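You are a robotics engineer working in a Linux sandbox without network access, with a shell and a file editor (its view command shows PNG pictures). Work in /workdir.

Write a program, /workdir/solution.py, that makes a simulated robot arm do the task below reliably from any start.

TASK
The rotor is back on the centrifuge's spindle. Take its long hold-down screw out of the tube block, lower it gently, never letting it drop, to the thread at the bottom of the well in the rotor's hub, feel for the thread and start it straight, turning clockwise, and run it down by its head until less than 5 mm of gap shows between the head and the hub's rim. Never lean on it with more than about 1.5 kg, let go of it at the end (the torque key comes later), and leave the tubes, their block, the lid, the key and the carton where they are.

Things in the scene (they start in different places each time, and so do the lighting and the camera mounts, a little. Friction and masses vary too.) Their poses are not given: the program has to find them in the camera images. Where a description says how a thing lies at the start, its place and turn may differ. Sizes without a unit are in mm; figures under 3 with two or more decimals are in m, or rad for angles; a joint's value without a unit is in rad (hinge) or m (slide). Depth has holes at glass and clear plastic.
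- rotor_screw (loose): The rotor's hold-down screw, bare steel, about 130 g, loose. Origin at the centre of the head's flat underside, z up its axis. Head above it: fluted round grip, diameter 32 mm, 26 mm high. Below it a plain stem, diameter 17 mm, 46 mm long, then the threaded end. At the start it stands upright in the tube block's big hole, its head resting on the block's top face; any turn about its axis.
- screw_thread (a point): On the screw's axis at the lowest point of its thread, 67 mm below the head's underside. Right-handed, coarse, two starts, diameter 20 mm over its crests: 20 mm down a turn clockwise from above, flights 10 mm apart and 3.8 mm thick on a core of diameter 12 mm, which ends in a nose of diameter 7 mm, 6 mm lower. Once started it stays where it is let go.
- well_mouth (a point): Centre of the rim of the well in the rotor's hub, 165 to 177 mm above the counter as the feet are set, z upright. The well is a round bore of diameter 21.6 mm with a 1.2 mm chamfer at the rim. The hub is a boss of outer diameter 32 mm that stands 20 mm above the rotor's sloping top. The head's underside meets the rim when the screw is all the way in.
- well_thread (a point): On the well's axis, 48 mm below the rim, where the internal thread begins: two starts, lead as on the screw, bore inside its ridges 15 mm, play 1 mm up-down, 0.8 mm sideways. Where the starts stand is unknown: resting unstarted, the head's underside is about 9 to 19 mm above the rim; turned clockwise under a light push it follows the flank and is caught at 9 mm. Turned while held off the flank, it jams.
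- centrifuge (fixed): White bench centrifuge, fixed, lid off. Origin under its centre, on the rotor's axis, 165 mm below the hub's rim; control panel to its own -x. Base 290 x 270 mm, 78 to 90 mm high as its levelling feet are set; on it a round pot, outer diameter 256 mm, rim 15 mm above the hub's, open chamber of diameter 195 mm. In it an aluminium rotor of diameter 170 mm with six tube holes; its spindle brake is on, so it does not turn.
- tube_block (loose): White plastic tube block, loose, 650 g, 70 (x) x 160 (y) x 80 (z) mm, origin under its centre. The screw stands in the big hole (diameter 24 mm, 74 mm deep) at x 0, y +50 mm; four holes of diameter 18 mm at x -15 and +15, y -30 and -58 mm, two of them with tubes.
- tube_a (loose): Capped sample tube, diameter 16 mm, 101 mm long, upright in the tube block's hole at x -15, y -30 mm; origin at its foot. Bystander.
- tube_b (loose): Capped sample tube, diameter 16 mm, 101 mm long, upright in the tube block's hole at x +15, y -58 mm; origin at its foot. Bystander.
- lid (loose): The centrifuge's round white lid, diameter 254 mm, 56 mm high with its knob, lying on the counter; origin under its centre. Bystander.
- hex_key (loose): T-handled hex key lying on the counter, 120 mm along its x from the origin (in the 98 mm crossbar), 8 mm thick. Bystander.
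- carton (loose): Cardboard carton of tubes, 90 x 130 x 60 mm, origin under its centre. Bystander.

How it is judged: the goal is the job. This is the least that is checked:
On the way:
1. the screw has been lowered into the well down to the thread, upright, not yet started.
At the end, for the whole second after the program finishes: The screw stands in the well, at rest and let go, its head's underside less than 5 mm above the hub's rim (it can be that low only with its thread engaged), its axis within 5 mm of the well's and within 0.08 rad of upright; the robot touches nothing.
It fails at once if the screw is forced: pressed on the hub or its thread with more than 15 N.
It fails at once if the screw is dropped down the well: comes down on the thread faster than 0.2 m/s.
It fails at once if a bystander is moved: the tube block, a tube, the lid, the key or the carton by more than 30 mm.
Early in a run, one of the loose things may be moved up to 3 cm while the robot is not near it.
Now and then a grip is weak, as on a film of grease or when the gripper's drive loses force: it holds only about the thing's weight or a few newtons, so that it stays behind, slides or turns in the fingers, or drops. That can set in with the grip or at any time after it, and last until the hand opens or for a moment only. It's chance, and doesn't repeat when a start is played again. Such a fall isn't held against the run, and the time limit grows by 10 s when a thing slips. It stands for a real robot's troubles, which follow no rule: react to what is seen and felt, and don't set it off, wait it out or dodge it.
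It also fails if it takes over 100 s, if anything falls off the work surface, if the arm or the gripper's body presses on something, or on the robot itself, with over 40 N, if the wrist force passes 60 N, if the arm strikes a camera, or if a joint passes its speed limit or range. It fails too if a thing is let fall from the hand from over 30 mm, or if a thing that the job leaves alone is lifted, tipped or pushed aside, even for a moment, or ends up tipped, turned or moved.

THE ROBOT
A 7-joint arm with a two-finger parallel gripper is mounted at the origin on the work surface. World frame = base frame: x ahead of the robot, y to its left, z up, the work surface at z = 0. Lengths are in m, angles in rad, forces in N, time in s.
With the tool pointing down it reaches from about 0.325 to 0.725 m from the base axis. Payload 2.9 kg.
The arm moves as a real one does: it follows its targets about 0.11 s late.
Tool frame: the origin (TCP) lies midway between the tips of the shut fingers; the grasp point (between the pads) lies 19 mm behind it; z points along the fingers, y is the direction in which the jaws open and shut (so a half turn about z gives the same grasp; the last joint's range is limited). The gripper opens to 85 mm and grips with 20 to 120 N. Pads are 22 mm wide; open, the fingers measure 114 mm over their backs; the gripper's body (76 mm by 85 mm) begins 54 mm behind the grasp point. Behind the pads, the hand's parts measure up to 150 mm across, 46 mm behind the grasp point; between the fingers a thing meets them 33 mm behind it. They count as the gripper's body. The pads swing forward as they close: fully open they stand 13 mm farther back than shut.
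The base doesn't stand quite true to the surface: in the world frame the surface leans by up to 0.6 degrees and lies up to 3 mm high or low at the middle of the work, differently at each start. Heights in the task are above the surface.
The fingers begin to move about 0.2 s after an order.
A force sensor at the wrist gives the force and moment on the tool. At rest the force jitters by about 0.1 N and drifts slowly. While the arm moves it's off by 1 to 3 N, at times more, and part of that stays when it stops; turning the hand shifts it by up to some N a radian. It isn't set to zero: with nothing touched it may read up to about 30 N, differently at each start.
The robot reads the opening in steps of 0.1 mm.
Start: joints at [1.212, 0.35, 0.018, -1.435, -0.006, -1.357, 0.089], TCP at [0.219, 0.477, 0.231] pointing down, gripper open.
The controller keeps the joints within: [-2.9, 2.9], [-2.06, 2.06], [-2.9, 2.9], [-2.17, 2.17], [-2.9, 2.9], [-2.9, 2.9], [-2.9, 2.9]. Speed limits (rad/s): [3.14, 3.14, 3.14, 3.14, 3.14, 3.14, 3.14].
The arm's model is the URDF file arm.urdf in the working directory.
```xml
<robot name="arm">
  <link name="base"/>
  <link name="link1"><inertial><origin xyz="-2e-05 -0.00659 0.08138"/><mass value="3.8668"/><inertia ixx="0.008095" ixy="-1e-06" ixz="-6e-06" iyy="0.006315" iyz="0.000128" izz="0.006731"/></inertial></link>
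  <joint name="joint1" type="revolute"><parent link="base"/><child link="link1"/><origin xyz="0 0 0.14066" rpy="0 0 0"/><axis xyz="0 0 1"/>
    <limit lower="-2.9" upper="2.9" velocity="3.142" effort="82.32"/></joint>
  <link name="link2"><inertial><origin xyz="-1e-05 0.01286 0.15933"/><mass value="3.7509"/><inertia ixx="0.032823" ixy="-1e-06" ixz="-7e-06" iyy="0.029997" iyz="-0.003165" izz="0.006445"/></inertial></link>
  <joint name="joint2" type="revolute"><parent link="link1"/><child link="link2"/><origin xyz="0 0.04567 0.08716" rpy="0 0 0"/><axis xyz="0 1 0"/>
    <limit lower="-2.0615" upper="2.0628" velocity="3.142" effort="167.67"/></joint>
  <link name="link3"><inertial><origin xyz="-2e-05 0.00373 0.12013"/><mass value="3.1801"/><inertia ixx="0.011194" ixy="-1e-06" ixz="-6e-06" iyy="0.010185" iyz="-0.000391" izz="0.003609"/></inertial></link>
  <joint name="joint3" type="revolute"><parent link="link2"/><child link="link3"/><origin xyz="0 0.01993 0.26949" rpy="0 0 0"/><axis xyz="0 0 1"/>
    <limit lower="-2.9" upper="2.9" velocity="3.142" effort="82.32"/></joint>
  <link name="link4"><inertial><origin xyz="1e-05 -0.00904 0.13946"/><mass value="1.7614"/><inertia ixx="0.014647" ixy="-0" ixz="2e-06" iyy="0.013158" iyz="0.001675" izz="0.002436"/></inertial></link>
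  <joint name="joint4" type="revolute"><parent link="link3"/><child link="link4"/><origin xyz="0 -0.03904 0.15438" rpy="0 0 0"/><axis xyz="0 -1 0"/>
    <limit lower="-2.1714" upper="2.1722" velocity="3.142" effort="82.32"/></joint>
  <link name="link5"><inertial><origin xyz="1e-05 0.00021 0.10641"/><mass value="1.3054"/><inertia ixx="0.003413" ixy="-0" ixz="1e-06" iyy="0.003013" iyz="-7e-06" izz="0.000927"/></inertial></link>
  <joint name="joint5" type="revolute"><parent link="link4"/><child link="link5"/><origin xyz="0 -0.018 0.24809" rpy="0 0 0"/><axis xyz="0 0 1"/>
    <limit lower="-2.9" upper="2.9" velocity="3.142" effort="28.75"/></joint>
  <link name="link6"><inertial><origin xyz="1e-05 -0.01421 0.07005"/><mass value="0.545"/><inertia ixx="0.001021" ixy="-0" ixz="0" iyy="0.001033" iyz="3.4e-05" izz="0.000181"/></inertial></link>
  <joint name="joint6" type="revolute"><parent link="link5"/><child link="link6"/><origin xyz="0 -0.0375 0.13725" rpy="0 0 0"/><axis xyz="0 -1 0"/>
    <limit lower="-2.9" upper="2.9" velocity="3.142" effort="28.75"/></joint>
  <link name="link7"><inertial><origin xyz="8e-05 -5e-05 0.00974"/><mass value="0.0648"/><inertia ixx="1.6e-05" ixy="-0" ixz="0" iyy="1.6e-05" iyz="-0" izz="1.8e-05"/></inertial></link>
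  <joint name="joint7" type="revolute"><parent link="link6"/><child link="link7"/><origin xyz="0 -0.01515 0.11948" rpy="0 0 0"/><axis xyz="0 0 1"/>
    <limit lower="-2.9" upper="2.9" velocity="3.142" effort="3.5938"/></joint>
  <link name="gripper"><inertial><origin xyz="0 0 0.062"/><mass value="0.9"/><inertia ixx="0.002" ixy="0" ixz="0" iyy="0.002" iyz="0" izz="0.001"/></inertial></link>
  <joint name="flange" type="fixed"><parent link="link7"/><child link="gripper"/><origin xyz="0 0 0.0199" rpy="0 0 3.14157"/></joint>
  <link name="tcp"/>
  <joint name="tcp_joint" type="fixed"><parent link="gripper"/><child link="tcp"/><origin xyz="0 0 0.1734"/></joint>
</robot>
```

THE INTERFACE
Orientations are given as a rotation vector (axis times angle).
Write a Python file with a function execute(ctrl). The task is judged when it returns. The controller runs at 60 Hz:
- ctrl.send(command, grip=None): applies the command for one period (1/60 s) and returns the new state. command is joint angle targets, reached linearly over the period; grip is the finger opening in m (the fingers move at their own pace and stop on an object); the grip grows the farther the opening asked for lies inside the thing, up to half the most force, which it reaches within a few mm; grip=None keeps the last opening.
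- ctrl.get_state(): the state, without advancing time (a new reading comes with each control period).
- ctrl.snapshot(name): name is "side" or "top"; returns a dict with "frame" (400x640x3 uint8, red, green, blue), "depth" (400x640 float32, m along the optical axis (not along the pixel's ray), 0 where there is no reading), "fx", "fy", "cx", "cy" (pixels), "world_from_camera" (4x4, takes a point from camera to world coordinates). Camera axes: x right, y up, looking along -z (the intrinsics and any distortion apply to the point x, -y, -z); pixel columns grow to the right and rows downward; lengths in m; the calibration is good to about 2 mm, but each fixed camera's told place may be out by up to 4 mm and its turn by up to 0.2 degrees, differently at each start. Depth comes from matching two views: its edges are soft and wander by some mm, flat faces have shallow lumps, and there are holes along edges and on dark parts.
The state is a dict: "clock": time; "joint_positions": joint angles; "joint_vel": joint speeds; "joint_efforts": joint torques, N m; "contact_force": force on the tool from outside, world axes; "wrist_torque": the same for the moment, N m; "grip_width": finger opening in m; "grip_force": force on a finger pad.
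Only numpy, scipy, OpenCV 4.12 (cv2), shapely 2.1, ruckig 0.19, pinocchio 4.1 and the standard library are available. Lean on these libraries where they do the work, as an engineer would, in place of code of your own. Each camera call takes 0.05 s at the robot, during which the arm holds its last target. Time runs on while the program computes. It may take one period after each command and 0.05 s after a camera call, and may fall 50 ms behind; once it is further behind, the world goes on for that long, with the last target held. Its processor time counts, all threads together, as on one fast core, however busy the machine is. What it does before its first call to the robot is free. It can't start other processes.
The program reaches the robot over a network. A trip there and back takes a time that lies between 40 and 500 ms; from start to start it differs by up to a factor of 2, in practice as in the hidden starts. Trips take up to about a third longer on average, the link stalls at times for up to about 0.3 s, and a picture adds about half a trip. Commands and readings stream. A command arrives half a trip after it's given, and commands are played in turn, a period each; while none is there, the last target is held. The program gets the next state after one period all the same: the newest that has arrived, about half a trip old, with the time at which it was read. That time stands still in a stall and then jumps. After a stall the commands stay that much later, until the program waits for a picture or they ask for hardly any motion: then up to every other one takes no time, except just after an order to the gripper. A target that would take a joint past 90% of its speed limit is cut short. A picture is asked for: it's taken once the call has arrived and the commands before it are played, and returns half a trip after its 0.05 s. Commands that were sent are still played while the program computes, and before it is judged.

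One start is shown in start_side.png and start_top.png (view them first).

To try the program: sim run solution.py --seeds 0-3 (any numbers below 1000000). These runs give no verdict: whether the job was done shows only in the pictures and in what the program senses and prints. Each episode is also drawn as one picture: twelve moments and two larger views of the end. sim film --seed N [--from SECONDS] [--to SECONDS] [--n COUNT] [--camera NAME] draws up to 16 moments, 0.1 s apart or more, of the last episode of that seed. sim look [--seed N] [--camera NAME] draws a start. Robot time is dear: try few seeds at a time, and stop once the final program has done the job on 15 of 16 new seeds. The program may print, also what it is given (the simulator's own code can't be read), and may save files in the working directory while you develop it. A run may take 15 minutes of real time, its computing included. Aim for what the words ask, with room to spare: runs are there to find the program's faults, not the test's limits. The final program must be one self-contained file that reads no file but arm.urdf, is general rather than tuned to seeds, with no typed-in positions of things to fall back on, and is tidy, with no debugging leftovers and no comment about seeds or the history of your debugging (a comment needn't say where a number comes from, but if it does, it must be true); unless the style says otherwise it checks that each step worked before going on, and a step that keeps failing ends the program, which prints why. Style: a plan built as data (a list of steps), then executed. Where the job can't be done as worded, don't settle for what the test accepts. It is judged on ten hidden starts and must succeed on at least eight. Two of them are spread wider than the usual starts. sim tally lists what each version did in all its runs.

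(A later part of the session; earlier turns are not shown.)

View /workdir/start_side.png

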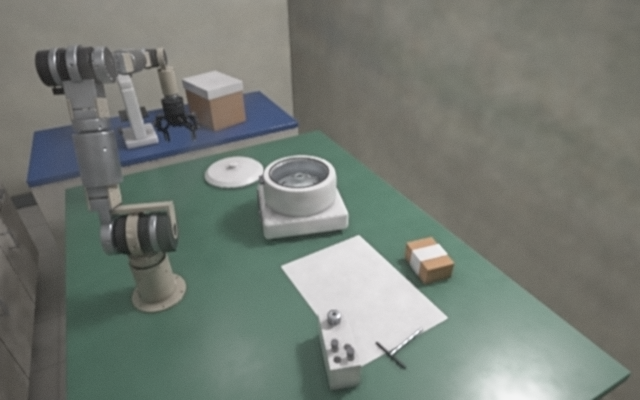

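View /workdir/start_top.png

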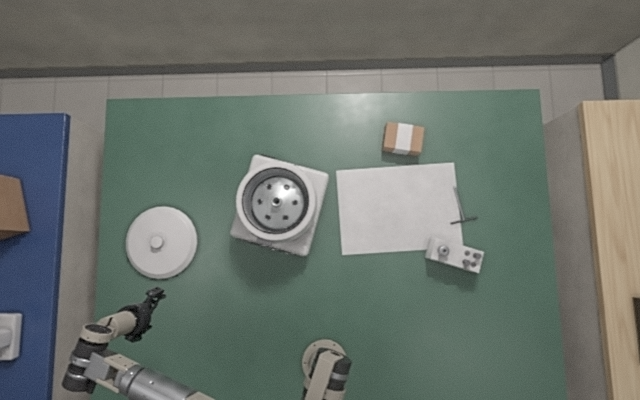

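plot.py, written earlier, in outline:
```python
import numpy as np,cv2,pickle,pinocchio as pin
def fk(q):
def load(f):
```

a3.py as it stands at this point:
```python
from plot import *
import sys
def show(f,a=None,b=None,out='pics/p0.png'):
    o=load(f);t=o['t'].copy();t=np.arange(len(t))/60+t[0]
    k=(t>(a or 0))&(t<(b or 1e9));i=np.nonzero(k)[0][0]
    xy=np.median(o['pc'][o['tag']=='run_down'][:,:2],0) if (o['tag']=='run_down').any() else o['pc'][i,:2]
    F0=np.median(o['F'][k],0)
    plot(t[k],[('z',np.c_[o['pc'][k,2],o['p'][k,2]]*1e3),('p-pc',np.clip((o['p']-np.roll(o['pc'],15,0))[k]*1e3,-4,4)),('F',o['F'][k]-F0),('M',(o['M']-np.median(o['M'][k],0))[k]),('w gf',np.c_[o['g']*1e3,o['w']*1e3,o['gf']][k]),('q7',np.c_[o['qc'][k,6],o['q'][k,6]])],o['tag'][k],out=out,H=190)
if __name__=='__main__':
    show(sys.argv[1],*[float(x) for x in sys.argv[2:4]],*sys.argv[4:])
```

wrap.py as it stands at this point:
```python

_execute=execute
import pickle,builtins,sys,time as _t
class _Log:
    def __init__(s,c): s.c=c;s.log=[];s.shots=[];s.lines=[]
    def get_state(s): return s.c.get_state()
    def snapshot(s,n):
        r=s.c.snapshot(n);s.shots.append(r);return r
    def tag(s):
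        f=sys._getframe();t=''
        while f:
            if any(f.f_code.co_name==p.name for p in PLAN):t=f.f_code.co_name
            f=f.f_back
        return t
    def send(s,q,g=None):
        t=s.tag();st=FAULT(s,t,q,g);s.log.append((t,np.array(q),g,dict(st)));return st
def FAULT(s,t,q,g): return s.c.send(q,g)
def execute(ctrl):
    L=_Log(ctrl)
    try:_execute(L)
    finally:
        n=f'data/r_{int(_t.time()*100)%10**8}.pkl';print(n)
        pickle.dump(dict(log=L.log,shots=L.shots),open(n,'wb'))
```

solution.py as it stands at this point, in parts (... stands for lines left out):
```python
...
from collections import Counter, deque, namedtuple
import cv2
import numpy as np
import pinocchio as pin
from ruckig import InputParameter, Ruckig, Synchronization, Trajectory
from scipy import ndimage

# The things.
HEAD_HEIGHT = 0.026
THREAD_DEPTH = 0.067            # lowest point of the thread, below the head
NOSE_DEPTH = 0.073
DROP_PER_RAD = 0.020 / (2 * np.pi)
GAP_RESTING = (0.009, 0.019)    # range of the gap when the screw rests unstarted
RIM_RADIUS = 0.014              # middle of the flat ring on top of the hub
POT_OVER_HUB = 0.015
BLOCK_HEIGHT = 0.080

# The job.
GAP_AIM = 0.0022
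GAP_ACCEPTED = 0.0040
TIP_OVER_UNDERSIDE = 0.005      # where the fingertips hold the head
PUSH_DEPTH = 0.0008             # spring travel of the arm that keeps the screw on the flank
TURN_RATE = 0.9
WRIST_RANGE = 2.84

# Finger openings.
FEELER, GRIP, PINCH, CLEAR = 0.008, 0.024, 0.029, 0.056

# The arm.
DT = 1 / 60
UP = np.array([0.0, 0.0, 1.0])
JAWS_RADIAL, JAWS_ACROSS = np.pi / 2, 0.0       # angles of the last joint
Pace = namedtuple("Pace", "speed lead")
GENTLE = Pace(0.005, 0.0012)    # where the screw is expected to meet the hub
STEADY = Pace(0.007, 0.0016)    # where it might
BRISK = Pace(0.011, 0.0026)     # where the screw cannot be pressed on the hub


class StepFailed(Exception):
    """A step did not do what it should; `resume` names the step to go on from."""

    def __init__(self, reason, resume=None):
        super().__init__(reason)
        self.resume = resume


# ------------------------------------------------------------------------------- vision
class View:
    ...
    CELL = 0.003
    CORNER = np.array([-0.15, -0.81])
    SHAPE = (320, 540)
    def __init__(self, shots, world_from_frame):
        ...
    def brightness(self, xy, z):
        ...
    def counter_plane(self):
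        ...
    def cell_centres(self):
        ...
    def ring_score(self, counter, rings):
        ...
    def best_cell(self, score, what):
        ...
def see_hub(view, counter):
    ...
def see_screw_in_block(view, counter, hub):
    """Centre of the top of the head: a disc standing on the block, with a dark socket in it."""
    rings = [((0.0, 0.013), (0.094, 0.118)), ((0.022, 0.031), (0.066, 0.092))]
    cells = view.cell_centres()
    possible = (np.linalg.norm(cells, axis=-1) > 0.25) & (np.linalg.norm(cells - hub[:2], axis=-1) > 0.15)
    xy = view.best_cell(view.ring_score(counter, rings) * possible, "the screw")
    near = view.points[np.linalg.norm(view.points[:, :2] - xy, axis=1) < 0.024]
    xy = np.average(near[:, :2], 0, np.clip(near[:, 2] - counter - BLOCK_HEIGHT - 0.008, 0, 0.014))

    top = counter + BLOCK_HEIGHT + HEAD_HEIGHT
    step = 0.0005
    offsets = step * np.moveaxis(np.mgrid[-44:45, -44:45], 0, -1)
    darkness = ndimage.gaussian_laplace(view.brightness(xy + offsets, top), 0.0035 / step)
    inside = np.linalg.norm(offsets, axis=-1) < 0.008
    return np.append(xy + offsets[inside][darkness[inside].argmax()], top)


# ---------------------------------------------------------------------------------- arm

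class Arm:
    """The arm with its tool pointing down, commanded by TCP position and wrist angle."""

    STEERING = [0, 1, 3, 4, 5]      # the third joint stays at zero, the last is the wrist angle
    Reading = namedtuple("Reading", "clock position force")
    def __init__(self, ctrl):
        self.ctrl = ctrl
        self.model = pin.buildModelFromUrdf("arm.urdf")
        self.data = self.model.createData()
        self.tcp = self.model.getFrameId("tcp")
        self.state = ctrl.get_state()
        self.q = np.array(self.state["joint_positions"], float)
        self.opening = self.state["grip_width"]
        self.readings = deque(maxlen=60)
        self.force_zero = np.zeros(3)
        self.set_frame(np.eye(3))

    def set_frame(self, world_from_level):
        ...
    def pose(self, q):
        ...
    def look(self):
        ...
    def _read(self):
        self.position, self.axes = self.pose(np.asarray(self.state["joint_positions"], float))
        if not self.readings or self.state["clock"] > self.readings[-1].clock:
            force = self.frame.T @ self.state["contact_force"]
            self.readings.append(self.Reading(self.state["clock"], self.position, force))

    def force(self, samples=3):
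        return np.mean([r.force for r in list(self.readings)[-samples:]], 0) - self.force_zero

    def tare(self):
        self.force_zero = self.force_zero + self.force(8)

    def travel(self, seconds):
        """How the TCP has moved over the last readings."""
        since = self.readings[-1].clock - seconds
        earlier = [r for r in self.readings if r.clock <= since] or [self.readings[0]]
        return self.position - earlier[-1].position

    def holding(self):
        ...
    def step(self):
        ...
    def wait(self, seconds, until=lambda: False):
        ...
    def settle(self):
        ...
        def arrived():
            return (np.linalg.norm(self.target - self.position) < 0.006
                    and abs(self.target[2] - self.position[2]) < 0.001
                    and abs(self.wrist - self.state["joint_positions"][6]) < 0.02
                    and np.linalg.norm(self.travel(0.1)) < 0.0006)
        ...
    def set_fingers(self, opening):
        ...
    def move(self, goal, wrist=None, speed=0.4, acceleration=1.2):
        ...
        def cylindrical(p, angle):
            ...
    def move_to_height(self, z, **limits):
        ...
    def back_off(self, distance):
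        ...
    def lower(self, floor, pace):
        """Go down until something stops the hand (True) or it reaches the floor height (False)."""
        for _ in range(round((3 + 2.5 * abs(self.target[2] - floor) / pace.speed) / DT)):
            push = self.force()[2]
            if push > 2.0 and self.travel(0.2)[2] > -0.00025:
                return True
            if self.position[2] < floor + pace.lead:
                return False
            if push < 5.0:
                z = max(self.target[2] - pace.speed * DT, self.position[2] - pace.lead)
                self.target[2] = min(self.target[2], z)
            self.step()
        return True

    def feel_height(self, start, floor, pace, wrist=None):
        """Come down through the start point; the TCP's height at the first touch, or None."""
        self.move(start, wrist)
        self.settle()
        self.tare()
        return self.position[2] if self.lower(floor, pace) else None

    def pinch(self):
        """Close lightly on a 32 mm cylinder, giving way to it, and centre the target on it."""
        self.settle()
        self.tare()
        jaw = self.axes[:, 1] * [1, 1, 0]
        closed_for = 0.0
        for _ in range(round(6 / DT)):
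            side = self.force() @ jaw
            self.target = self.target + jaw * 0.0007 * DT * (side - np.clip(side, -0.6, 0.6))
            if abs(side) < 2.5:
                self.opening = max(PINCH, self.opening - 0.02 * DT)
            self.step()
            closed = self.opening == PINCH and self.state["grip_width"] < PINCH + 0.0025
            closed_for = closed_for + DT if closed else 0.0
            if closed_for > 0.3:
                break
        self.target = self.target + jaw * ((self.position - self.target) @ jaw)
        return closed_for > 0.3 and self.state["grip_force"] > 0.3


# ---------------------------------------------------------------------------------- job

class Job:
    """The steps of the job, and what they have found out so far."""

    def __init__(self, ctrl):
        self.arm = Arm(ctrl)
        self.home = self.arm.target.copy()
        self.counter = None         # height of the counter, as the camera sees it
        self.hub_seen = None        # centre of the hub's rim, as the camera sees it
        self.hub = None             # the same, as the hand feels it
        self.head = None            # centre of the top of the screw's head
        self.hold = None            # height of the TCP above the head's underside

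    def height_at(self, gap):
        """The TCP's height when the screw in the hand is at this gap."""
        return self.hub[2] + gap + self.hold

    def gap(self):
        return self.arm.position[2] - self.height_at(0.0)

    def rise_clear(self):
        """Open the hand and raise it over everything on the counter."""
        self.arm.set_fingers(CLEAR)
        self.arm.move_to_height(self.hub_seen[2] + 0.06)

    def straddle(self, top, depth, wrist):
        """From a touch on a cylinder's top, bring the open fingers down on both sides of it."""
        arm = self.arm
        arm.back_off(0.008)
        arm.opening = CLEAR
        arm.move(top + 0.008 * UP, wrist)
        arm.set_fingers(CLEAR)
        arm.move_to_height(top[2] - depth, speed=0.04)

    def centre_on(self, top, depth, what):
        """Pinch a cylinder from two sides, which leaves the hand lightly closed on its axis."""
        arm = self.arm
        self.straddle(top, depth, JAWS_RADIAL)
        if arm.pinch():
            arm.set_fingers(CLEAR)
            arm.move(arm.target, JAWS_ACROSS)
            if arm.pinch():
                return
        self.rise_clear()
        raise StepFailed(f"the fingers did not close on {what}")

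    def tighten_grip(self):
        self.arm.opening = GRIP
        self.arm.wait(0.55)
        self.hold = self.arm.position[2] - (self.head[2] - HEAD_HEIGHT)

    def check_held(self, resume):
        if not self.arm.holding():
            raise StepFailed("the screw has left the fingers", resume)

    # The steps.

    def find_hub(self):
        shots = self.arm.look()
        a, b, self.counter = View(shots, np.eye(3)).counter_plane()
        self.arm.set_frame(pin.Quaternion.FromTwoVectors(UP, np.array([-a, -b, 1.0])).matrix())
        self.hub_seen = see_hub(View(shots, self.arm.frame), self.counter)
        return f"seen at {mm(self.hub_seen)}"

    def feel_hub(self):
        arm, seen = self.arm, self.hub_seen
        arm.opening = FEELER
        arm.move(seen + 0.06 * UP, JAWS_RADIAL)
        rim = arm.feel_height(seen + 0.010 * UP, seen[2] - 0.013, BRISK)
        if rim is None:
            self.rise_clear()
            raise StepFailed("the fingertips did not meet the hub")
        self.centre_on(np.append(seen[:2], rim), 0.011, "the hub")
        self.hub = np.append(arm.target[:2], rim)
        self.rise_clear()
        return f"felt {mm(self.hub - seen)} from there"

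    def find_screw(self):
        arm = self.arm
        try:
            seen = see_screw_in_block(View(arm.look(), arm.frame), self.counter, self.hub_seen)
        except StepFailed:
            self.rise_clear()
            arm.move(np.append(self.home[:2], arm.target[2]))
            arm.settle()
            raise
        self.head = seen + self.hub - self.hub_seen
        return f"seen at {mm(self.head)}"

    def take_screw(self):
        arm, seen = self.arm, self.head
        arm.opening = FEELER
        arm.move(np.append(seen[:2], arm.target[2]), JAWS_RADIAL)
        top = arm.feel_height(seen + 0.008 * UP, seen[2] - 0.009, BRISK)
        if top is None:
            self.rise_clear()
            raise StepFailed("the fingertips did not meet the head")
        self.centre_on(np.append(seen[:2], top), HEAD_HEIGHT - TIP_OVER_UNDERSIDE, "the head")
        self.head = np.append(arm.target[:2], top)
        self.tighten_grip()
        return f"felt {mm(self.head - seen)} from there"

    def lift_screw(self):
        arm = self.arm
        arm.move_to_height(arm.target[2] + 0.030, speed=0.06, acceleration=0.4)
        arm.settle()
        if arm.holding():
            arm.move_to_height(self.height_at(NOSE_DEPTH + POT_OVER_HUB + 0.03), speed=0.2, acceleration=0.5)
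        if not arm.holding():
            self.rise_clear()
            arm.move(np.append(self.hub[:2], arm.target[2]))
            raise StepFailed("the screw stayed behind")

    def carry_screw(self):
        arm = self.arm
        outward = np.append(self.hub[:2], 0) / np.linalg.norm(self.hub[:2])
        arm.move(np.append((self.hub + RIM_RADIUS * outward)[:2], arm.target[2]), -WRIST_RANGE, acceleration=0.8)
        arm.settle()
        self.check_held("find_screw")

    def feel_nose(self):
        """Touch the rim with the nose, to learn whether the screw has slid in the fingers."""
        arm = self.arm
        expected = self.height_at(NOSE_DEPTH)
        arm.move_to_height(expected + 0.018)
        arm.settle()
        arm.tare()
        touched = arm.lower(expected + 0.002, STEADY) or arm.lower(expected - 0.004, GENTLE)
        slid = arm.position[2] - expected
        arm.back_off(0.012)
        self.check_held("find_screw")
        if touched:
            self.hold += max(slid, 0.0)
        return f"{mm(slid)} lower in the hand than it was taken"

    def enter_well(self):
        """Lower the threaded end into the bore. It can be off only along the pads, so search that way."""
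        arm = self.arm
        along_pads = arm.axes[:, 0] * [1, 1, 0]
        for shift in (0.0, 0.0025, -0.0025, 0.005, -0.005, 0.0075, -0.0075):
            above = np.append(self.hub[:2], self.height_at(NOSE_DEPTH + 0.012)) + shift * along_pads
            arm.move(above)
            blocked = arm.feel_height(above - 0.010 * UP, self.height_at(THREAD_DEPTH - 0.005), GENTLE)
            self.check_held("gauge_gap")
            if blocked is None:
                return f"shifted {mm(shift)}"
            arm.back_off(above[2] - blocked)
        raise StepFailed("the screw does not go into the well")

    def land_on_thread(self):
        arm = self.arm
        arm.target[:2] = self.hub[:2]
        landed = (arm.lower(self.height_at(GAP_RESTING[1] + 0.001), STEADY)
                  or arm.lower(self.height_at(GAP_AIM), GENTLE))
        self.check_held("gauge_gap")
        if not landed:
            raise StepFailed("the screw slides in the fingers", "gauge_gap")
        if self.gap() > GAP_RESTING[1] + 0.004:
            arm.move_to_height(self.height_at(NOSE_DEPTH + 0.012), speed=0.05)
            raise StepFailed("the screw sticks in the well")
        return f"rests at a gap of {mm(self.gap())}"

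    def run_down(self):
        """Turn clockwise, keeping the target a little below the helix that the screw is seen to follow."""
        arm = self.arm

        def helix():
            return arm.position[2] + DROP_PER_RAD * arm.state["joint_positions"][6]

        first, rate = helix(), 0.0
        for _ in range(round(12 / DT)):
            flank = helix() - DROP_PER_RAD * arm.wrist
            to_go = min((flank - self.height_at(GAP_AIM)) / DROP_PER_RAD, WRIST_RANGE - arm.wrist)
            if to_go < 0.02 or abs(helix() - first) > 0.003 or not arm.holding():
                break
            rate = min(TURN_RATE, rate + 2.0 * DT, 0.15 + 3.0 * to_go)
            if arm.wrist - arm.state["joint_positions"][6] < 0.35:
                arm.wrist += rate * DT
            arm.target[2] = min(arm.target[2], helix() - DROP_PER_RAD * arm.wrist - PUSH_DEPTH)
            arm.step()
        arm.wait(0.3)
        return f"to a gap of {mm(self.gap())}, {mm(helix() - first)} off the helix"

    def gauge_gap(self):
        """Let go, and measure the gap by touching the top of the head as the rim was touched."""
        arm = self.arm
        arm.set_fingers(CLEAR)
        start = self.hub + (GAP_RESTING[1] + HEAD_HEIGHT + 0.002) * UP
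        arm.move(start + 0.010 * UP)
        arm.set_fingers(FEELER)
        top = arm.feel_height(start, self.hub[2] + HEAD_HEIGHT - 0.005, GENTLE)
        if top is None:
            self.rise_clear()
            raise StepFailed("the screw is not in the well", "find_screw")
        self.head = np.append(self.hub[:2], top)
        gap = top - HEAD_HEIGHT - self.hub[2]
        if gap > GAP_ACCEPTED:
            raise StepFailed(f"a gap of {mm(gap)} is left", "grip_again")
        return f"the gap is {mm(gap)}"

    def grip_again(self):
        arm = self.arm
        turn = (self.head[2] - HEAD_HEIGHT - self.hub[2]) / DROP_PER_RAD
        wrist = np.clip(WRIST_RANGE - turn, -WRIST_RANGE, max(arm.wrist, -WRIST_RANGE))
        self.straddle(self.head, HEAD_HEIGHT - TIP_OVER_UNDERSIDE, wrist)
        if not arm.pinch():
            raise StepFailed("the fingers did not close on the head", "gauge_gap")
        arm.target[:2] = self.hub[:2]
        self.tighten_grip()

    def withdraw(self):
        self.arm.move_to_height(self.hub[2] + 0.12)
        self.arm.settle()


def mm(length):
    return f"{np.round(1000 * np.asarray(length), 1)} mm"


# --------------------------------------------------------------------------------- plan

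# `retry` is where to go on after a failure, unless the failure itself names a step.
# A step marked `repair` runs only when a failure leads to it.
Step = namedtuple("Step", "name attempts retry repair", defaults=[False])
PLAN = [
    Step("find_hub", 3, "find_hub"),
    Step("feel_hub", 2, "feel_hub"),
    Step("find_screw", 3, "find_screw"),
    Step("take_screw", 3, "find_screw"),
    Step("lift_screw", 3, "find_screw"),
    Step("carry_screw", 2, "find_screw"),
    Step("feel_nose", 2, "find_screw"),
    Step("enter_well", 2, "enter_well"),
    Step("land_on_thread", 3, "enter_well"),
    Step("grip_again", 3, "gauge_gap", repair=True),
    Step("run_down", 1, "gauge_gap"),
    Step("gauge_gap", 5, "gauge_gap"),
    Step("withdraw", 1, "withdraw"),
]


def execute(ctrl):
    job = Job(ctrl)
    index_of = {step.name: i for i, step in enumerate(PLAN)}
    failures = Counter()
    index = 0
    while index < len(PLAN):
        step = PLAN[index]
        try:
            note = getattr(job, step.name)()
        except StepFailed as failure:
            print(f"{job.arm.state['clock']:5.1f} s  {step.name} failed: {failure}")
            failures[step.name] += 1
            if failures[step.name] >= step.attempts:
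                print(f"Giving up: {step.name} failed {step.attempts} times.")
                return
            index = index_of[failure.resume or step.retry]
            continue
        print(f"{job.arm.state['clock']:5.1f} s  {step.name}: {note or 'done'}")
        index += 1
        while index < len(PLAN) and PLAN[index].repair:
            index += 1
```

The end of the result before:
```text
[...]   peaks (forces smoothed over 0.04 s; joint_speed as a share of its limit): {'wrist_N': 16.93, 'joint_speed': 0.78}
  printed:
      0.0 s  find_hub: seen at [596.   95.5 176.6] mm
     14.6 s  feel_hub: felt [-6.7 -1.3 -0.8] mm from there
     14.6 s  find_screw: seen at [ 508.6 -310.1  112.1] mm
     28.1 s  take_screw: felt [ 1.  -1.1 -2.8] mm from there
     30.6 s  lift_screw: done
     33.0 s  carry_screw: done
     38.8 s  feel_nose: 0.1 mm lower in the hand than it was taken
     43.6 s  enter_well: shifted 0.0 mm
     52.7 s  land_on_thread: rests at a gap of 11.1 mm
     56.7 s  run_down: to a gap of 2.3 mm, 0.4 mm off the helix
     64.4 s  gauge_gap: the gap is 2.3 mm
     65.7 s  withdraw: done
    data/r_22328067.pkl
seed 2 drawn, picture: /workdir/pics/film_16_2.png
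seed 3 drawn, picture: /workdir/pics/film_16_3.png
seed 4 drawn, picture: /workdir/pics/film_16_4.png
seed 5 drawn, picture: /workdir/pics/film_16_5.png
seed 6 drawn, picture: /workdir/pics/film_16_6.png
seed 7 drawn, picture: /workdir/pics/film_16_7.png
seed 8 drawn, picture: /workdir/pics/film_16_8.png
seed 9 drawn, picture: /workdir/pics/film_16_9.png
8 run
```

```bash
cd /workdir; cat > a4.py <<'E'
from plot import *
import sys,glob
from scipy.ndimage import uniform_filter1d as uf
for f in sys.argv[1:]:
    o=load(f);tg=o['tag'];F=uf(o['F'],3,axis=0);s=f[7:15]+' '
    b=np.r_[0,np.nonzero(tg[1:]!=tg[:-1])[0]+1,len(tg)];z0=None
    for i,j in zip(b[:-1],b[1:]):
        n=tg[i]
        if n in('feel_nose','enter_well','land_on_thread','gauge_gap','take_screw','feel_hub'):z0=np.median(F[i:j],0)
        if n in('feel_nose','enter_well','land_on_thread','gauge_gap','run_down','take_screw','feel_hub','grip_again'):
            k=np.arange(i+(40 if n in('enter_well','gauge_gap') else 0),j);d=F[k]-z0
            if len(k):s+=f"{n[:6]} z{d[:,2].max():4.1f} l{np.hypot(*d[:,:2].T).max():4.1f}"+(f" min{d[20:,2].min():4.1f}" if n=='run_down' and len(k)>20 else '')+'|'
    print(s)
E
python3 a4.py data/r_*; python3 a3.py data/r_22319803.pkl 18 34 pics/p0.png
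```

View /workdir/pics/p0.png

```text
22303198 feel_h z11.7 l 4.7|take_s z12.1 l 3.6|feel_n z 7.6 l 0.5|enter_ z 0.6 l 0.5|land_o z 4.5 l 0.6|run_do z 7.7 l 2.8 min 4.8|gauge_ z 4.9 l 1.0|
22303337 feel_h z11.9 l13.9|take_s z12.8 l 4.5|feel_n z 7.6 l 0.5|enter_ z 0.4 l 0.7|land_o z 5.9 l 0.6|run_do z 7.8 l 4.4 min 4.7|gauge_ z 6.0 l 0.9|
22315870 feel_h z13.0 l 4.5|take_s z12.0 l 3.7|feel_n z 7.4 l 0.9|enter_ z 0.3 l 0.6|land_o z 5.2 l 0.7|run_do z 8.2 l 1.9 min 5.0|gauge_ z 6.1 l 1.3|
22315944 feel_h z17.5 l12.2|take_s z11.9 l 3.7|feel_n z 6.2 l 1.1|enter_ z 0.3 l 0.4|land_o z 4.5 l 0.4|run_do z 7.5 l 3.3 min 5.0|gauge_ z 4.8 l 0.9|
22316154 feel_h z12.7 l13.7|take_s z12.7 l 4.5|feel_n z 7.6 l 0.9|enter_ z 0.5 l 0.5|land_o z 5.1 l 0.7|run_do z 7.9 l 2.2 min 5.2|gauge_ z 5.7 l 0.8|
22319803 feel_h z14.2 l 8.8|take_s z14.4 l 5.6|take_s z15.7 l 5.3|feel_n z 2.8 l 1.0|enter_ z 0.7 l 1.4|land_o z 5.0 l 0.4|run_do z 7.3 l 2.3 min 4.7|gauge_ z 4.7 l 0.8|
22323831 feel_h z11.7 l10.5|take_s z14.9 l 4.8|feel_n z 6.8 l 0.8|enter_ z 0.3 l 0.5|land_o z 5.4 l 0.4|run_do z 6.7 l 2.1 min 3.8|gauge_ z 2.9 l 1.5|
22324111 feel_h z11.8 l 7.9|take_s z16.0 l 5.0|feel_n z 7.3 l 0.9|enter_ z 0.7 l 0.4|land_o z 6.3 l 0.7|run_do z 7.8 l 3.0 min 4.7|gauge_ z 5.7 l 1.3|
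22324207 feel_h z10.8 l 4.1|take_s z12.4 l 6.5|feel_n z 6.9 l 1.0|enter_ z 0.5 l 0.5|land_o z 6.0 l 0.8|run_do z 6.9 l 3.5 min 3.9|gauge_ z 5.2 l 0.9|
22328067 feel_h z11.8 l14.4|take_s z13.2 l 4.2|feel_n z 5.9 l 0.9|enter_ z 0.4 l 0.5|land_o z 4.6 l 0.7|run_do z 8.1 l 2.1 min 4.5|gauge_ z 4.3 l 0.7|
```

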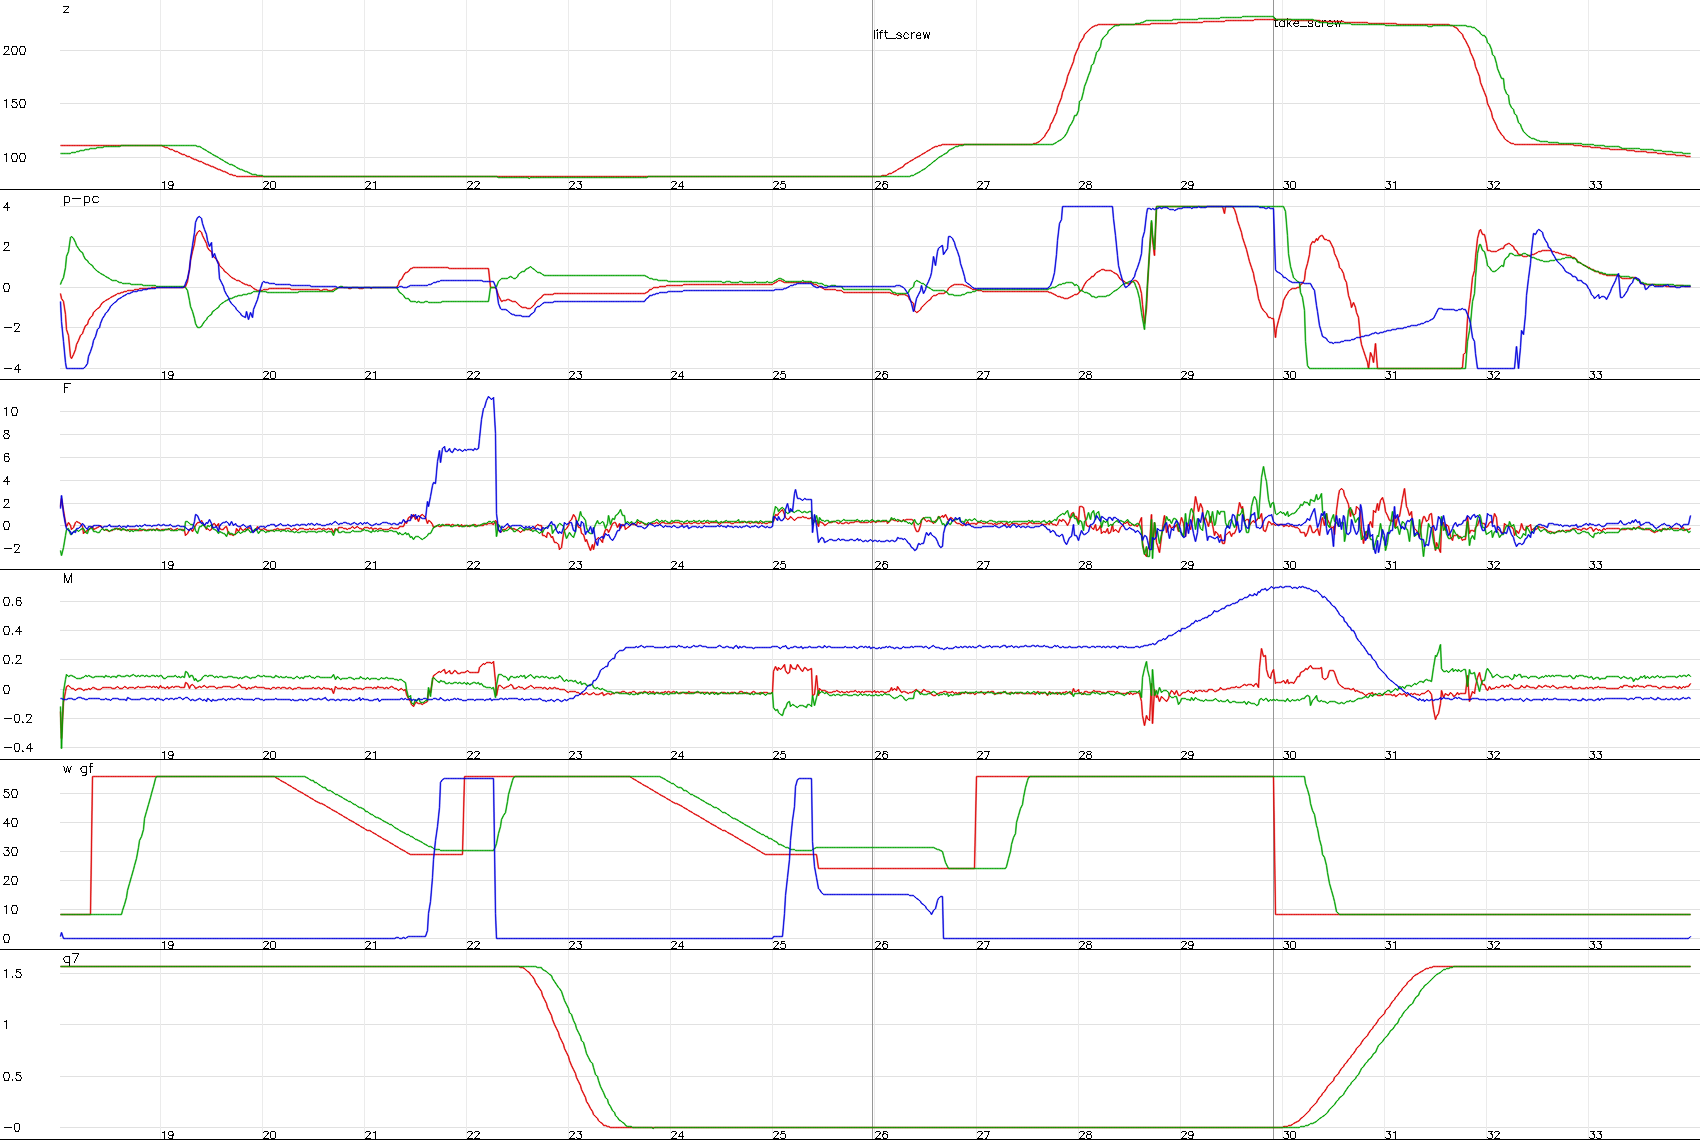

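```bash
cd /workdir; cp solution.py v1.py; python3 - <<'E'
s=open('solution.py').read()
def R(a,b):
    global s
    assert s.count(a)==1,(a,s.count(a)); s=s.replace(a,b)
def B(a,b,new):
    global s
    i=s.index(a);j=s.index(b,i) if b else len(s); s=s[:i]+new+s[j:]
R("RIM_RADIUS = 0.014              # middle of the flat ring on top of the hub\n","")
R("GAP_AIM = 0.0022\n","GAP_STARTED = 0.0065            # safely caught, and still far from seated\nGAP_AIM = 0.0022\n")
R("PUSH_DEPTH =","MOST_SLIDE = 0.019              # how far the head can slide down and still be held\nPUSH_DEPTH =")
R("TURN_RATE = 0.9\nWRIST_RANGE = 2.84\n","TURN_RATE = 0.9                 # rad/s\nJAM_TORQUE = 0.3                # N m, as a sudden rise\n")
R("FEELER, GRIP, PINCH, CLEAR = 0.008, 0.024, 0.029, 0.056","""FEELER = 0.008                  # both tips land on the hub's rim, or on the head
GRIP = 0.024
PINCH = 0.029
CLEAR = 0.048                   # around a cylinder whose place is well known
WIDE = 0.058                    # around one that only the camera has placed""")
R("JAWS_RADIAL, JAWS_ACROSS","WRIST_RANGE = 2.84\nJAWS_RADIAL, JAWS_ACROSS")
B("GENTLE = Pace","\n\nclass StepFailed","""GENTLE = Pace(0.005, 0.0012)    # onto the thread, or onto the screw in the well
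STEADY = Pace(0.007, 0.0016)    # wherever else the screw may be pressed
BRISK = Pace(0.011, 0.0026)     # fingertips onto the hub
QUICK = Pace(0.030, 0.0060)     # open fingers, where nothing should be in the way
""")
R('"clock position force")','"clock position force twist")')
R("        self.force_zero = np.zeros(3)\n","        self.force_zero = np.zeros(3)\n        self.firmest_grip = 0.0\n")
R("""            self.readings.append(self.Reading(self.state["clock"], self.position, force))
""","""            twist = self.state["wrist_torque"][2]
            self.readings.append(self.Reading(self.state["clock"], self.position, force, twist))
        self.firmest_grip = max(self.firmest_grip, self.state["grip_force"])
""")
B("    def travel(","    # Moving.",'''    def earlier(self, seconds):
        since = self.readings[-1].clock - seconds
        return next((r for r in reversed(self.readings) if r.clock <= since), self.readings[0])

    def travel(self, seconds):
        """How the TCP has moved lately."""
        return self.position - self.earlier(seconds).position

    def twist_change(self, seconds):
        """How much the moment about the upright has changed lately."""
        return abs(self.readings[-1].twist - self.earlier(seconds).twist)

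    def wrist_measured(self):
        return self.state["joint_positions"][6]

    def grip_lost(self):
        return self.opening == GRIP and self.state["grip_width"] < GRIP + 0.003

    def grip_weak(self):
        return self.state["grip_force"] < 0.6 * self.firmest_grip

''')
R('abs(self.wrist - self.state["joint_positions"][6])','abs(self.wrist - self.wrist_measured())')
R('''or it reaches the floor height (False)."""''','''or it reaches the floor or loses its load (False)."""''')
R("if self.position[2] < floor + pace.lead:","if self.position[2] < floor + pace.lead or self.grip_lost():")
B("    def pinch(",None,'''    def pinch(self):
        """Close on an upright 32 mm cylinder, giving way to it; its axis along the jaws, or None."""
        self.settle()
        self.tare()
        jaw = self.axes[:, 1] * [1, 1, 0]
        closed_for = 0.0
        for _ in range(round(6 / DT)):
            side = self.force() @ jaw
            self.target = self.target + jaw * 0.0007 * DT * (side - np.clip(side, -0.6, 0.6))
            if abs(side) < 2.5:
                self.opening = max(PINCH, self.opening - 0.02 * DT)
            self.step()
            closed = self.opening == PINCH and self.state["grip_width"] < PINCH + 0.0035
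            closed_for = closed_for + DT if closed else 0.0
            if closed_for > 0.35 and self.state["grip_force"] > 0.3:
                return self.target + jaw * ((self.position - self.target) @ jaw)
            if closed_for > 0.8:
                break
        return None


# ---------------------------------------------------------------------------------- job

class Job:
    """The steps of the job, and what they have found out so far."""

    def __init__(self, ctrl):
        self.arm = Arm(ctrl)
        self.home = self.arm.target.copy()
        self.counter = None         # height of the counter, as the camera sees it
        self.hub_seen = None        # centre of the hub's rim, as the camera sees it
        self.hub = None             # the same, as the hand feels it
        self.head = None            # centre of the top of the screw's head
        self.hold = None            # height of the TCP above the head's underside
        self.gap_at_most = GAP_RESTING[1]

    # What the steps share.

    def height_at(self, gap):
        """The TCP's height when the screw in the hand is at this gap."""
        return self.hub[2] + gap + self.hold

    def gap(self):
        """The gap, provided that the screw has not slid in the fingers."""
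        return self.arm.position[2] - self.height_at(0.0)

    def rise_clear(self):
        """Open the hand and raise it over everything on the counter."""
        self.arm.set_fingers(WIDE)
        self.arm.move_to_height(max(self.arm.target[2], self.hub_seen[2] + 0.06))

    def require(self, condition, complaint, resume=None):
        """Get the empty hand out of the way and fail, unless the condition holds."""
        if not condition:
            self.rise_clear()
            raise StepFailed(complaint, resume)

    def check_held(self, resume):
        if self.arm.grip_lost():
            raise StepFailed("the screw has left the fingers", resume)

    def straddle(self, top, depth, opening, wrist):
        """Bring the open fingers down on both sides of an upright cylinder, `depth` below its top."""
        arm = self.arm
        if arm.state["grip_width"] > GRIP:
            arm.set_fingers(opening)
        if arm.position[2] < top[2] + 0.004:
            arm.back_off(top[2] + 0.008 - arm.position[2])
        arm.opening = opening
        arm.move(top + 0.008 * UP, wrist)
        arm.set_fingers(opening)
        arm.tare()
        self.require(not arm.lower(top[2] - depth, QUICK), "the open fingers met something")
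        arm.move_to_height(top[2] - depth)

    def centre_on(self, top, depth, opening):
        """Pinch a cylinder from two sides and return its axis. The hand stays closed on it."""
        arm = self.arm
        self.straddle(top, depth, opening, JAWS_RADIAL)
        centre = arm.pinch()
        self.require(centre is not None, "the fingers closed on nothing")
        arm.set_fingers(opening)
        arm.move(centre, JAWS_ACROSS)
        centre = arm.pinch()
        self.require(centre is not None, "the fingers closed on nothing")
        return centre[:2]

    def tighten_grip(self, resume):
        arm = self.arm
        arm.opening = GRIP
        arm.wait(0.55)
        self.hold = arm.position[2] - (self.head[2] - HEAD_HEIGHT)
        if arm.grip_weak() or arm.grip_lost():
            raise StepFailed("the grip is weak", resume)

    def turn_to(self, gap):
        """Turn clockwise, keeping the target a little below the helix that the screw is felt to follow."""
        arm = self.arm

        def helix():
            return arm.position[2] + DROP_PER_RAD * arm.wrist_measured()

        first, rate = helix(), 0.0
        for _ in range(round(12 / DT)):
            last_angle = min((helix() - self.height_at(gap)) / DROP_PER_RAD, WRIST_RANGE)
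            if arm.wrist > last_angle - 0.02:
                arm.wait(0.3)
                return f"turned to a gap of {mm(self.gap())}"
            if abs(helix() - first) > 0.003 or arm.grip_lost():
                raise StepFailed("the screw slips in the fingers")
            if arm.twist_change(0.25) > JAM_TORQUE:
                break
            rate = min(TURN_RATE, rate + 2.0 * DT, 0.15 + 3.0 * (last_angle - arm.wrist))
            if arm.wrist - arm.wrist_measured() < 0.35:
                arm.wrist += rate * DT
            arm.target[2] = min(arm.target[2], helix() - DROP_PER_RAD * arm.wrist - PUSH_DEPTH)
            arm.step()
        arm.move(np.append(arm.target[:2], arm.position[2]), max(arm.wrist_measured() - 0.15, -WRIST_RANGE))
        raise StepFailed("the screw binds")

    # The steps.

    def find_hub(self):
        shots = self.arm.look()
        a, b, self.counter = View(shots, np.eye(3)).counter_plane()
        self.arm.set_frame(pin.Quaternion.FromTwoVectors(UP, np.array([-a, -b, 1.0])).matrix())
        self.hub_seen = see_hub(View(shots, self.arm.frame), self.counter)
        return f"seen at {mm(self.hub_seen)}"

    def feel_hub(self):
        """Find the hub by touch, which also gives the camera's error."""
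        arm, seen = self.arm, self.hub_seen
        arm.opening = FEELER
        arm.move(seen + 0.06 * UP, JAWS_RADIAL)
        rim = arm.feel_height(seen + 0.015 * UP, seen[2] - 0.016, BRISK)
        self.require(rim is not None, "the fingertips did not meet the hub")
        self.hub = np.append(self.centre_on(np.append(seen[:2], rim), 0.011, WIDE), rim)
        self.rise_clear()
        return f"felt {mm(self.hub - seen)} from there"

    def find_screw(self):
        arm = self.arm
        self.rise_clear()
        try:
            seen = see_screw_in_block(View(arm.look(), arm.frame), self.counter, self.hub_seen)
        except StepFailed:
            arm.move(np.append(self.home[:2], arm.target[2]))    # the arm may hide it
            arm.settle()
            raise
        self.head = seen + self.hub - self.hub_seen
        return f"seen at {mm(self.head)}"

    def feel_head(self):
        arm = self.arm
        arm.opening = FEELER
        arm.move(np.append(self.head[:2], arm.target[2]), JAWS_RADIAL)
        top = arm.feel_height(self.head + 0.005 * UP, self.head[2] - 0.010, STEADY)
        self.require(top is not None, "the fingertips did not meet the head")
        self.head[2] = top
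        return f"its top is at {mm(top)}"

    def grip_head(self):
        self.head[:2] = self.centre_on(self.head, HEAD_HEIGHT - TIP_OVER_UNDERSIDE, CLEAR)
        self.tighten_grip("grip_head")
        return f"centred at {mm(self.head[:2])}"

    def lift_screw(self):
        """Draw the screw part way out, where a poor grip can still be made good."""
        arm = self.arm
        seat = arm.target[2]
        arm.move(np.append(self.head[:2], seat + 0.030), speed=0.06, acceleration=0.4)
        arm.settle()
        self.check_held("grip_head")
        if arm.grip_weak():
            arm.tare()
            arm.lower(seat - 0.003, STEADY)
            raise StepFailed("the grip is weak")

    def carry_screw(self):
        arm = self.arm
        height = self.height_at(NOSE_DEPTH + POT_OVER_HUB + MOST_SLIDE + 0.010)
        arm.move_to_height(height, speed=0.25, acceleration=0.7)
        self.check_held("find_screw")
        arm.move(np.append(self.hub[:2], height), -WRIST_RANGE, acceleration=0.8)
        arm.settle()
        self.check_held("gauge_gap")

    def enter_well(self):
        """Lower the threaded end into the bore. It can have swung only along the pads, so search that way."""
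        arm = self.arm
        along_pads = arm.axes[:2, 0]
        start = self.height_at(THREAD_DEPTH + MOST_SLIDE)
        for shift in (0.0, 0.003, -0.003, 0.006, -0.006, 0.009, -0.009):
            xy = self.hub[:2] + shift * along_pads
            arm.move(np.append(xy, arm.target[2]))
            blocked = arm.feel_height(np.append(xy, start), self.height_at(THREAD_DEPTH - 0.012), STEADY)
            self.check_held("gauge_gap")
            if blocked is None:
                arm.move(np.append(self.hub[:2], arm.target[2]), speed=0.008)
                return f"shifted by {mm(shift)}"
            start = blocked + 0.003
            arm.back_off(0.012)
        raise StepFailed("the screw does not go into the well")

    def land_on_thread(self):
        arm = self.arm
        landed = (arm.lower(self.height_at(GAP_RESTING[1] + 0.001), STEADY)
                  or arm.lower(self.height_at(-0.002), GENTLE))
        self.check_held("gauge_gap")
        if not landed:
            raise StepFailed("the screw slides in the fingers", "gauge_gap")
        if self.gap() > GAP_RESTING[1] + MOST_SLIDE:
            arm.move(np.append(self.hub[:2], self.height_at(THREAD_DEPTH + MOST_SLIDE + 0.010)), speed=0.05)
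            raise StepFailed("the screw sticks in the well")
        self.gap_at_most = max(GAP_RESTING[1], self.gap())
        return f"rests at a gap of {mm(self.gap())}"

    def start_thread(self):
        """Turn only until the thread has caught: the screw may hang lower in the hand than it was taken."""
        if self.gap() > GAP_RESTING[1] + 0.001:
            return self.turn_to(self.gap() - (GAP_RESTING[0] - GAP_AIM))
        return self.turn_to(GAP_STARTED)

    def gauge_gap(self):
        """Let go, and measure the gap by touching the top of the head as the rim was touched."""
        arm = self.arm
        arm.set_fingers(CLEAR)
        start = self.hub + (self.gap_at_most + HEAD_HEIGHT + 0.0025) * UP
        arm.move(start + 0.008 * UP)
        arm.set_fingers(FEELER)
        top = arm.feel_height(start, self.hub[2] + HEAD_HEIGHT - 0.004, GENTLE)
        self.require(top is not None, "the screw is not in the well", "find_screw")
        self.head = np.append(self.hub[:2], top)
        self.gap_at_most = top - HEAD_HEIGHT - self.hub[2]
        return f"the gap is {mm(self.gap_at_most)}"

    def grip_again(self):
        arm = self.arm
        wrist = np.clip(WRIST_RANGE - self.gap_at_most / DROP_PER_RAD, -WRIST_RANGE, arm.wrist)
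        self.straddle(self.head, HEAD_HEIGHT - TIP_OVER_UNDERSIDE, CLEAR, wrist)
        self.require(arm.pinch() is not None, "the fingers closed on nothing")
        arm.target[:2] = self.hub[:2]
        self.tighten_grip("grip_again")

    def run_down(self):
        return self.turn_to(GAP_AIM)

    def check_gap(self):
        note = self.gauge_gap()
        if self.gap_at_most > GAP_ACCEPTED:
            raise StepFailed(note)
        return note

    def withdraw(self):
        self.arm.move_to_height(self.hub[2] + 0.12)
        self.arm.settle()


def mm(length):
    return f"{np.round(1000 * np.asarray(length), 1)} mm"


# --------------------------------------------------------------------------------- plan

# After a failure the plan goes on from `retry`, unless the failure itself names a step.
Step = namedtuple("Step", "name attempts retry")
PLAN = [
    Step("find_hub", 3, "find_hub"),
    Step("feel_hub", 2, "feel_hub"),
    Step("find_screw", 3, "find_screw"),
    Step("feel_head", 3, "find_screw"),
    Step("grip_head", 4, "find_screw"),
    Step("lift_screw", 3, "grip_head"),
    Step("carry_screw", 3, "find_screw"),
    Step("enter_well", 2, "enter_well"),
    Step("land_on_thread", 3, "enter_well"),
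    Step("start_thread", 2, "gauge_gap"),
    Step("gauge_gap", 2, "gauge_gap"),
    Step("grip_again", 4, "gauge_gap"),
    Step("run_down", 4, "check_gap"),
    Step("check_gap", 4, "grip_again"),
    Step("withdraw", 1, "withdraw"),
]


def execute(ctrl):
    job = Job(ctrl)
    index_of = {step.name: i for i, step in enumerate(PLAN)}
    failures = Counter()
    index = 0
    while index < len(PLAN):
        step = PLAN[index]
        try:
            note = getattr(job, step.name)()
        except StepFailed as failure:
            print(f"{job.arm.state['clock']:5.1f} s  {step.name} failed: {failure}")
            failures[step.name] += 1
            if failures[step.name] >= step.attempts:
                print(f"Giving up: {step.name} failed {step.attempts} times.")
                return
            index = index_of[failure.resume or step.retry]
        else:
            print(f"{job.arm.state['clock']:5.1f} s  {step.name}: {note or 'done'}")
            index += 1
''')
open('solution.py','w').write(s)
w=open('wrap.py').read().replace("    try:_execute(L)\n","    try:_execute(L);L.snapshot('top');L.snapshot('top');L.snapshot('side');L.snapshot('side')\n")
open('wrap.py','w').write(w)
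E
cat > a5.py <<'E'
from plot import *
import glob,solution as S
for f in sorted(glob.glob('data/r_*')):
    o=load(f);k=np.nonzero(o['tag']=='run_down')[0];k=k[20:]
    v=S.View(o['shots'][:2],np.eye(3));a,b,c=v.counter_plane();Rm=pin.Quaternion.FromTwoVectors(S.UP,np.array([-a,-b,1.0])).matrix()
    v=S.View(o['shots'][:2],Rm);h=S.see_hub(v,c);s1=S.see_screw_in_block(v,c,h);s2=S.see_screw_in_block(S.View(o['shots'][2:4],Rm),c,h)
    print(f,'dMz',abs(o['M'][k,2]-o['M'][k-16,2]).max().round(3),'gf',np.median(o['gf'][k]).round(1),'moved',((s2-s1)*1e3).round(1))
E
python3 a5.py; cat solution.py wrap.py > dev.py; sim run dev.py --seeds 10-13
```

```text
data/r_22303198.pkl dMz 0.048 gf 59.9 moved [0.4 0.2 0. ]
data/r_22303337.pkl dMz 0.037 gf 59.9 moved [0.1 0.1 0. ]
data/r_22315870.pkl dMz 0.02 gf 60.0 moved [0.5 0.4 0. ]
data/r_22315944.pkl dMz 0.039 gf 60.0 moved [-0.1 -0.1  0. ]
data/r_22316154.pkl dMz 0.028 gf 60.0 moved [ 0.4 -0.2  0. ]
data/r_22319803.pkl dMz 0.128 gf 59.9 moved [ 0.1 -0.3  0. ]
data/r_22323831.pkl dMz 0.041 gf 59.9 moved [-0.1  0.1  0. ]
data/r_22324111.pkl dMz 0.122 gf 60.0 moved [-0.1 -0.1  0. ]
data/r_22324207.pkl dMz 0.023 gf 59.8 moved [0.2 0.4 0. ]
data/r_22328067.pkl dMz 0.039 gf 60.0 moved [ 0.3 -0.7  0. ]
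seed 10: ran (69.91 s, 0.11 s of it while the program computed)
  peaks (forces smoothed over 0.04 s; joint_speed as a share of its limit): {'wrist_N': 18.98, 'joint_speed': 0.78}
  printed:
      0.0 s  find_hub: seen at [598.   86.8 181.5] mm
     15.1 s  feel_hub: felt [-1.8 -1.5 -1.2] mm from there
     15.1 s  find_screw: seen at [ 441.8 -199.5  113.9] mm
     19.3 s  feel_head: its top is at 112.4 mm
     27.0 s  grip_head: centred at [ 442.2 -201.6] mm
     28.2 s  lift_screw: done
     31.6 s  carry_screw: done
     37.9 s  enter_well: shifted by 0.0 mm
     43.9 s  land_on_thread: rests at a gap of 17.8 mm
     48.7 s  start_thread: turned to a gap of 6.6 mm
     54.9 s  gauge_gap: the gap is 6.6 mm
     59.8 s  grip_again: done
     62.0 s  run_down: turned to a gap of 2.2 mm
     66.5 s  check_gap: the gap is 2.2 mm
     67.8 s  withdraw: done
    data/r_22355250.pkl
seed 11: ran (76.58 s, 0.07 s of it while the program computed)
  peaks (forces smoothed over 0.04 s; joint_speed as a share of its limit): {'wrist_N': 12.58, 'joint_speed': 0.78}
  printed:
      0.0 s  find_hub: seen at [526.9 120.5 165.1] mm
     13.6 s  feel_hub: felt [ 2.7 -0.8  4.5] mm from there
     13.6 s  find_screw: seen at [ 524.3 -222.8  105.7] mm
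     17.9 s  feel_head: its top is at 103.1 mm
     25.7 s  grip_head: centred at [ 525.7 -221.1] mm
     26.7 s  lift_screw: done
     30.0 s  carry_screw: done
     35.5 s  enter_well: shifted by 0.0 mm
     43.2 s  land_on_thread: rests at a gap of 13.0 mm
     44.0 s  start_thread failed: the screw slips in the fingers
     48.1 s  gauge_gap: the gap is 16.2 mm
     52.9 s  grip_again: done
     55.7 s  run_down failed: the screw slips in the fingers
     61.0 s  check_gap failed: the gap is 8.7 mm
     65.9 s  grip_again: done
     68.7 s  run_down: turned to a gap of 2.2 mm
     73.4 s  check_gap: the gap is 2.1 mm
     74.6 s  withdraw: done
    data/r_22356724.pkl
seed 12: ran (69.96 s, 0.07 s of it while the program computed)
  peaks (forces smoothed over 0.04 s; joint_speed as a share of its limit): {'wrist_N': 16.98, 'joint_speed': 0.78}
  printed:
      0.0 s  find_hub: seen at [540.9 178.8 155.9] mm
     13.4 s  feel_hub: felt [-0.9 -5.1  9.1] mm from there
     13.4 s  find_screw: seen at [ 531.  -336.9  104.2] mm
     17.6 s  feel_head: its top is at 104.4 mm
     25.6 s  grip_head: centred at [ 533.  -333.1] mm
     26.6 s  lift_screw: done
     30.3 s  carry_screw: done
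     36.9 s  enter_well: shifted by 0.0 mm
     43.6 s  land_on_thread: rests at a gap of 17.3 mm
     46.7 s  start_thread failed: the screw slips in the fingers
     51.8 s  gauge_gap: the gap is 12.0 mm
     56.8 s  grip_again: done
     61.1 s  run_down: turned to a gap of 2.1 mm
     66.6 s  check_gap: the gap is 1.9 mm
     67.9 s  withdraw: done
    data/r_22355462.pkl
seed 13: ran (71.62 s, 0.12 s of it while the program computed)
  peaks (forces smoothed over 0.04 s; joint_speed as a share of its limit): {'wrist_N': 16.11, 'joint_speed': 0.78}
  printed:
      0.0 s  find_hub: seen at [597.8 167.3 173.8] mm
     16.7 s  feel_hub: felt [-8.  -4.5  1.4] mm from there
     16.7 s  find_screw: seen at [ 508.9 -430.7  108.1] mm
     21.2 s  feel_head: its top is at 108.4 mm
     29.8 s  grip_head: centred at [ 509.6 -430.4] mm
     30.8 s  lift_screw: done
     34.3 s  carry_screw: done
     40.4 s  enter_well: shifted by 0.0 mm
     47.7 s  land_on_thread: rests at a gap of 12.2 mm
     50.4 s  start_thread: turned to a gap of 6.5 mm
     56.5 s  gauge_gap: the gap is 6.7 mm
     61.3 s  grip_again: done
     63.5 s  run_down: turned to a gap of 2.3 mm
     68.3 s  check_gap: the gap is 2.0 mm
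     69.6 s  withdraw: done
    data/r_22355291.pkl
seed 10 drawn, picture: /workdir/pics/film_20_10.png
seed 11 drawn, picture: /workdir/pics/film_20_11.png
seed 12 drawn, picture: /workdir/pics/film_20_12.png
seed 13 drawn, picture: /workdir/pics/film_20_13.png
4 run
```

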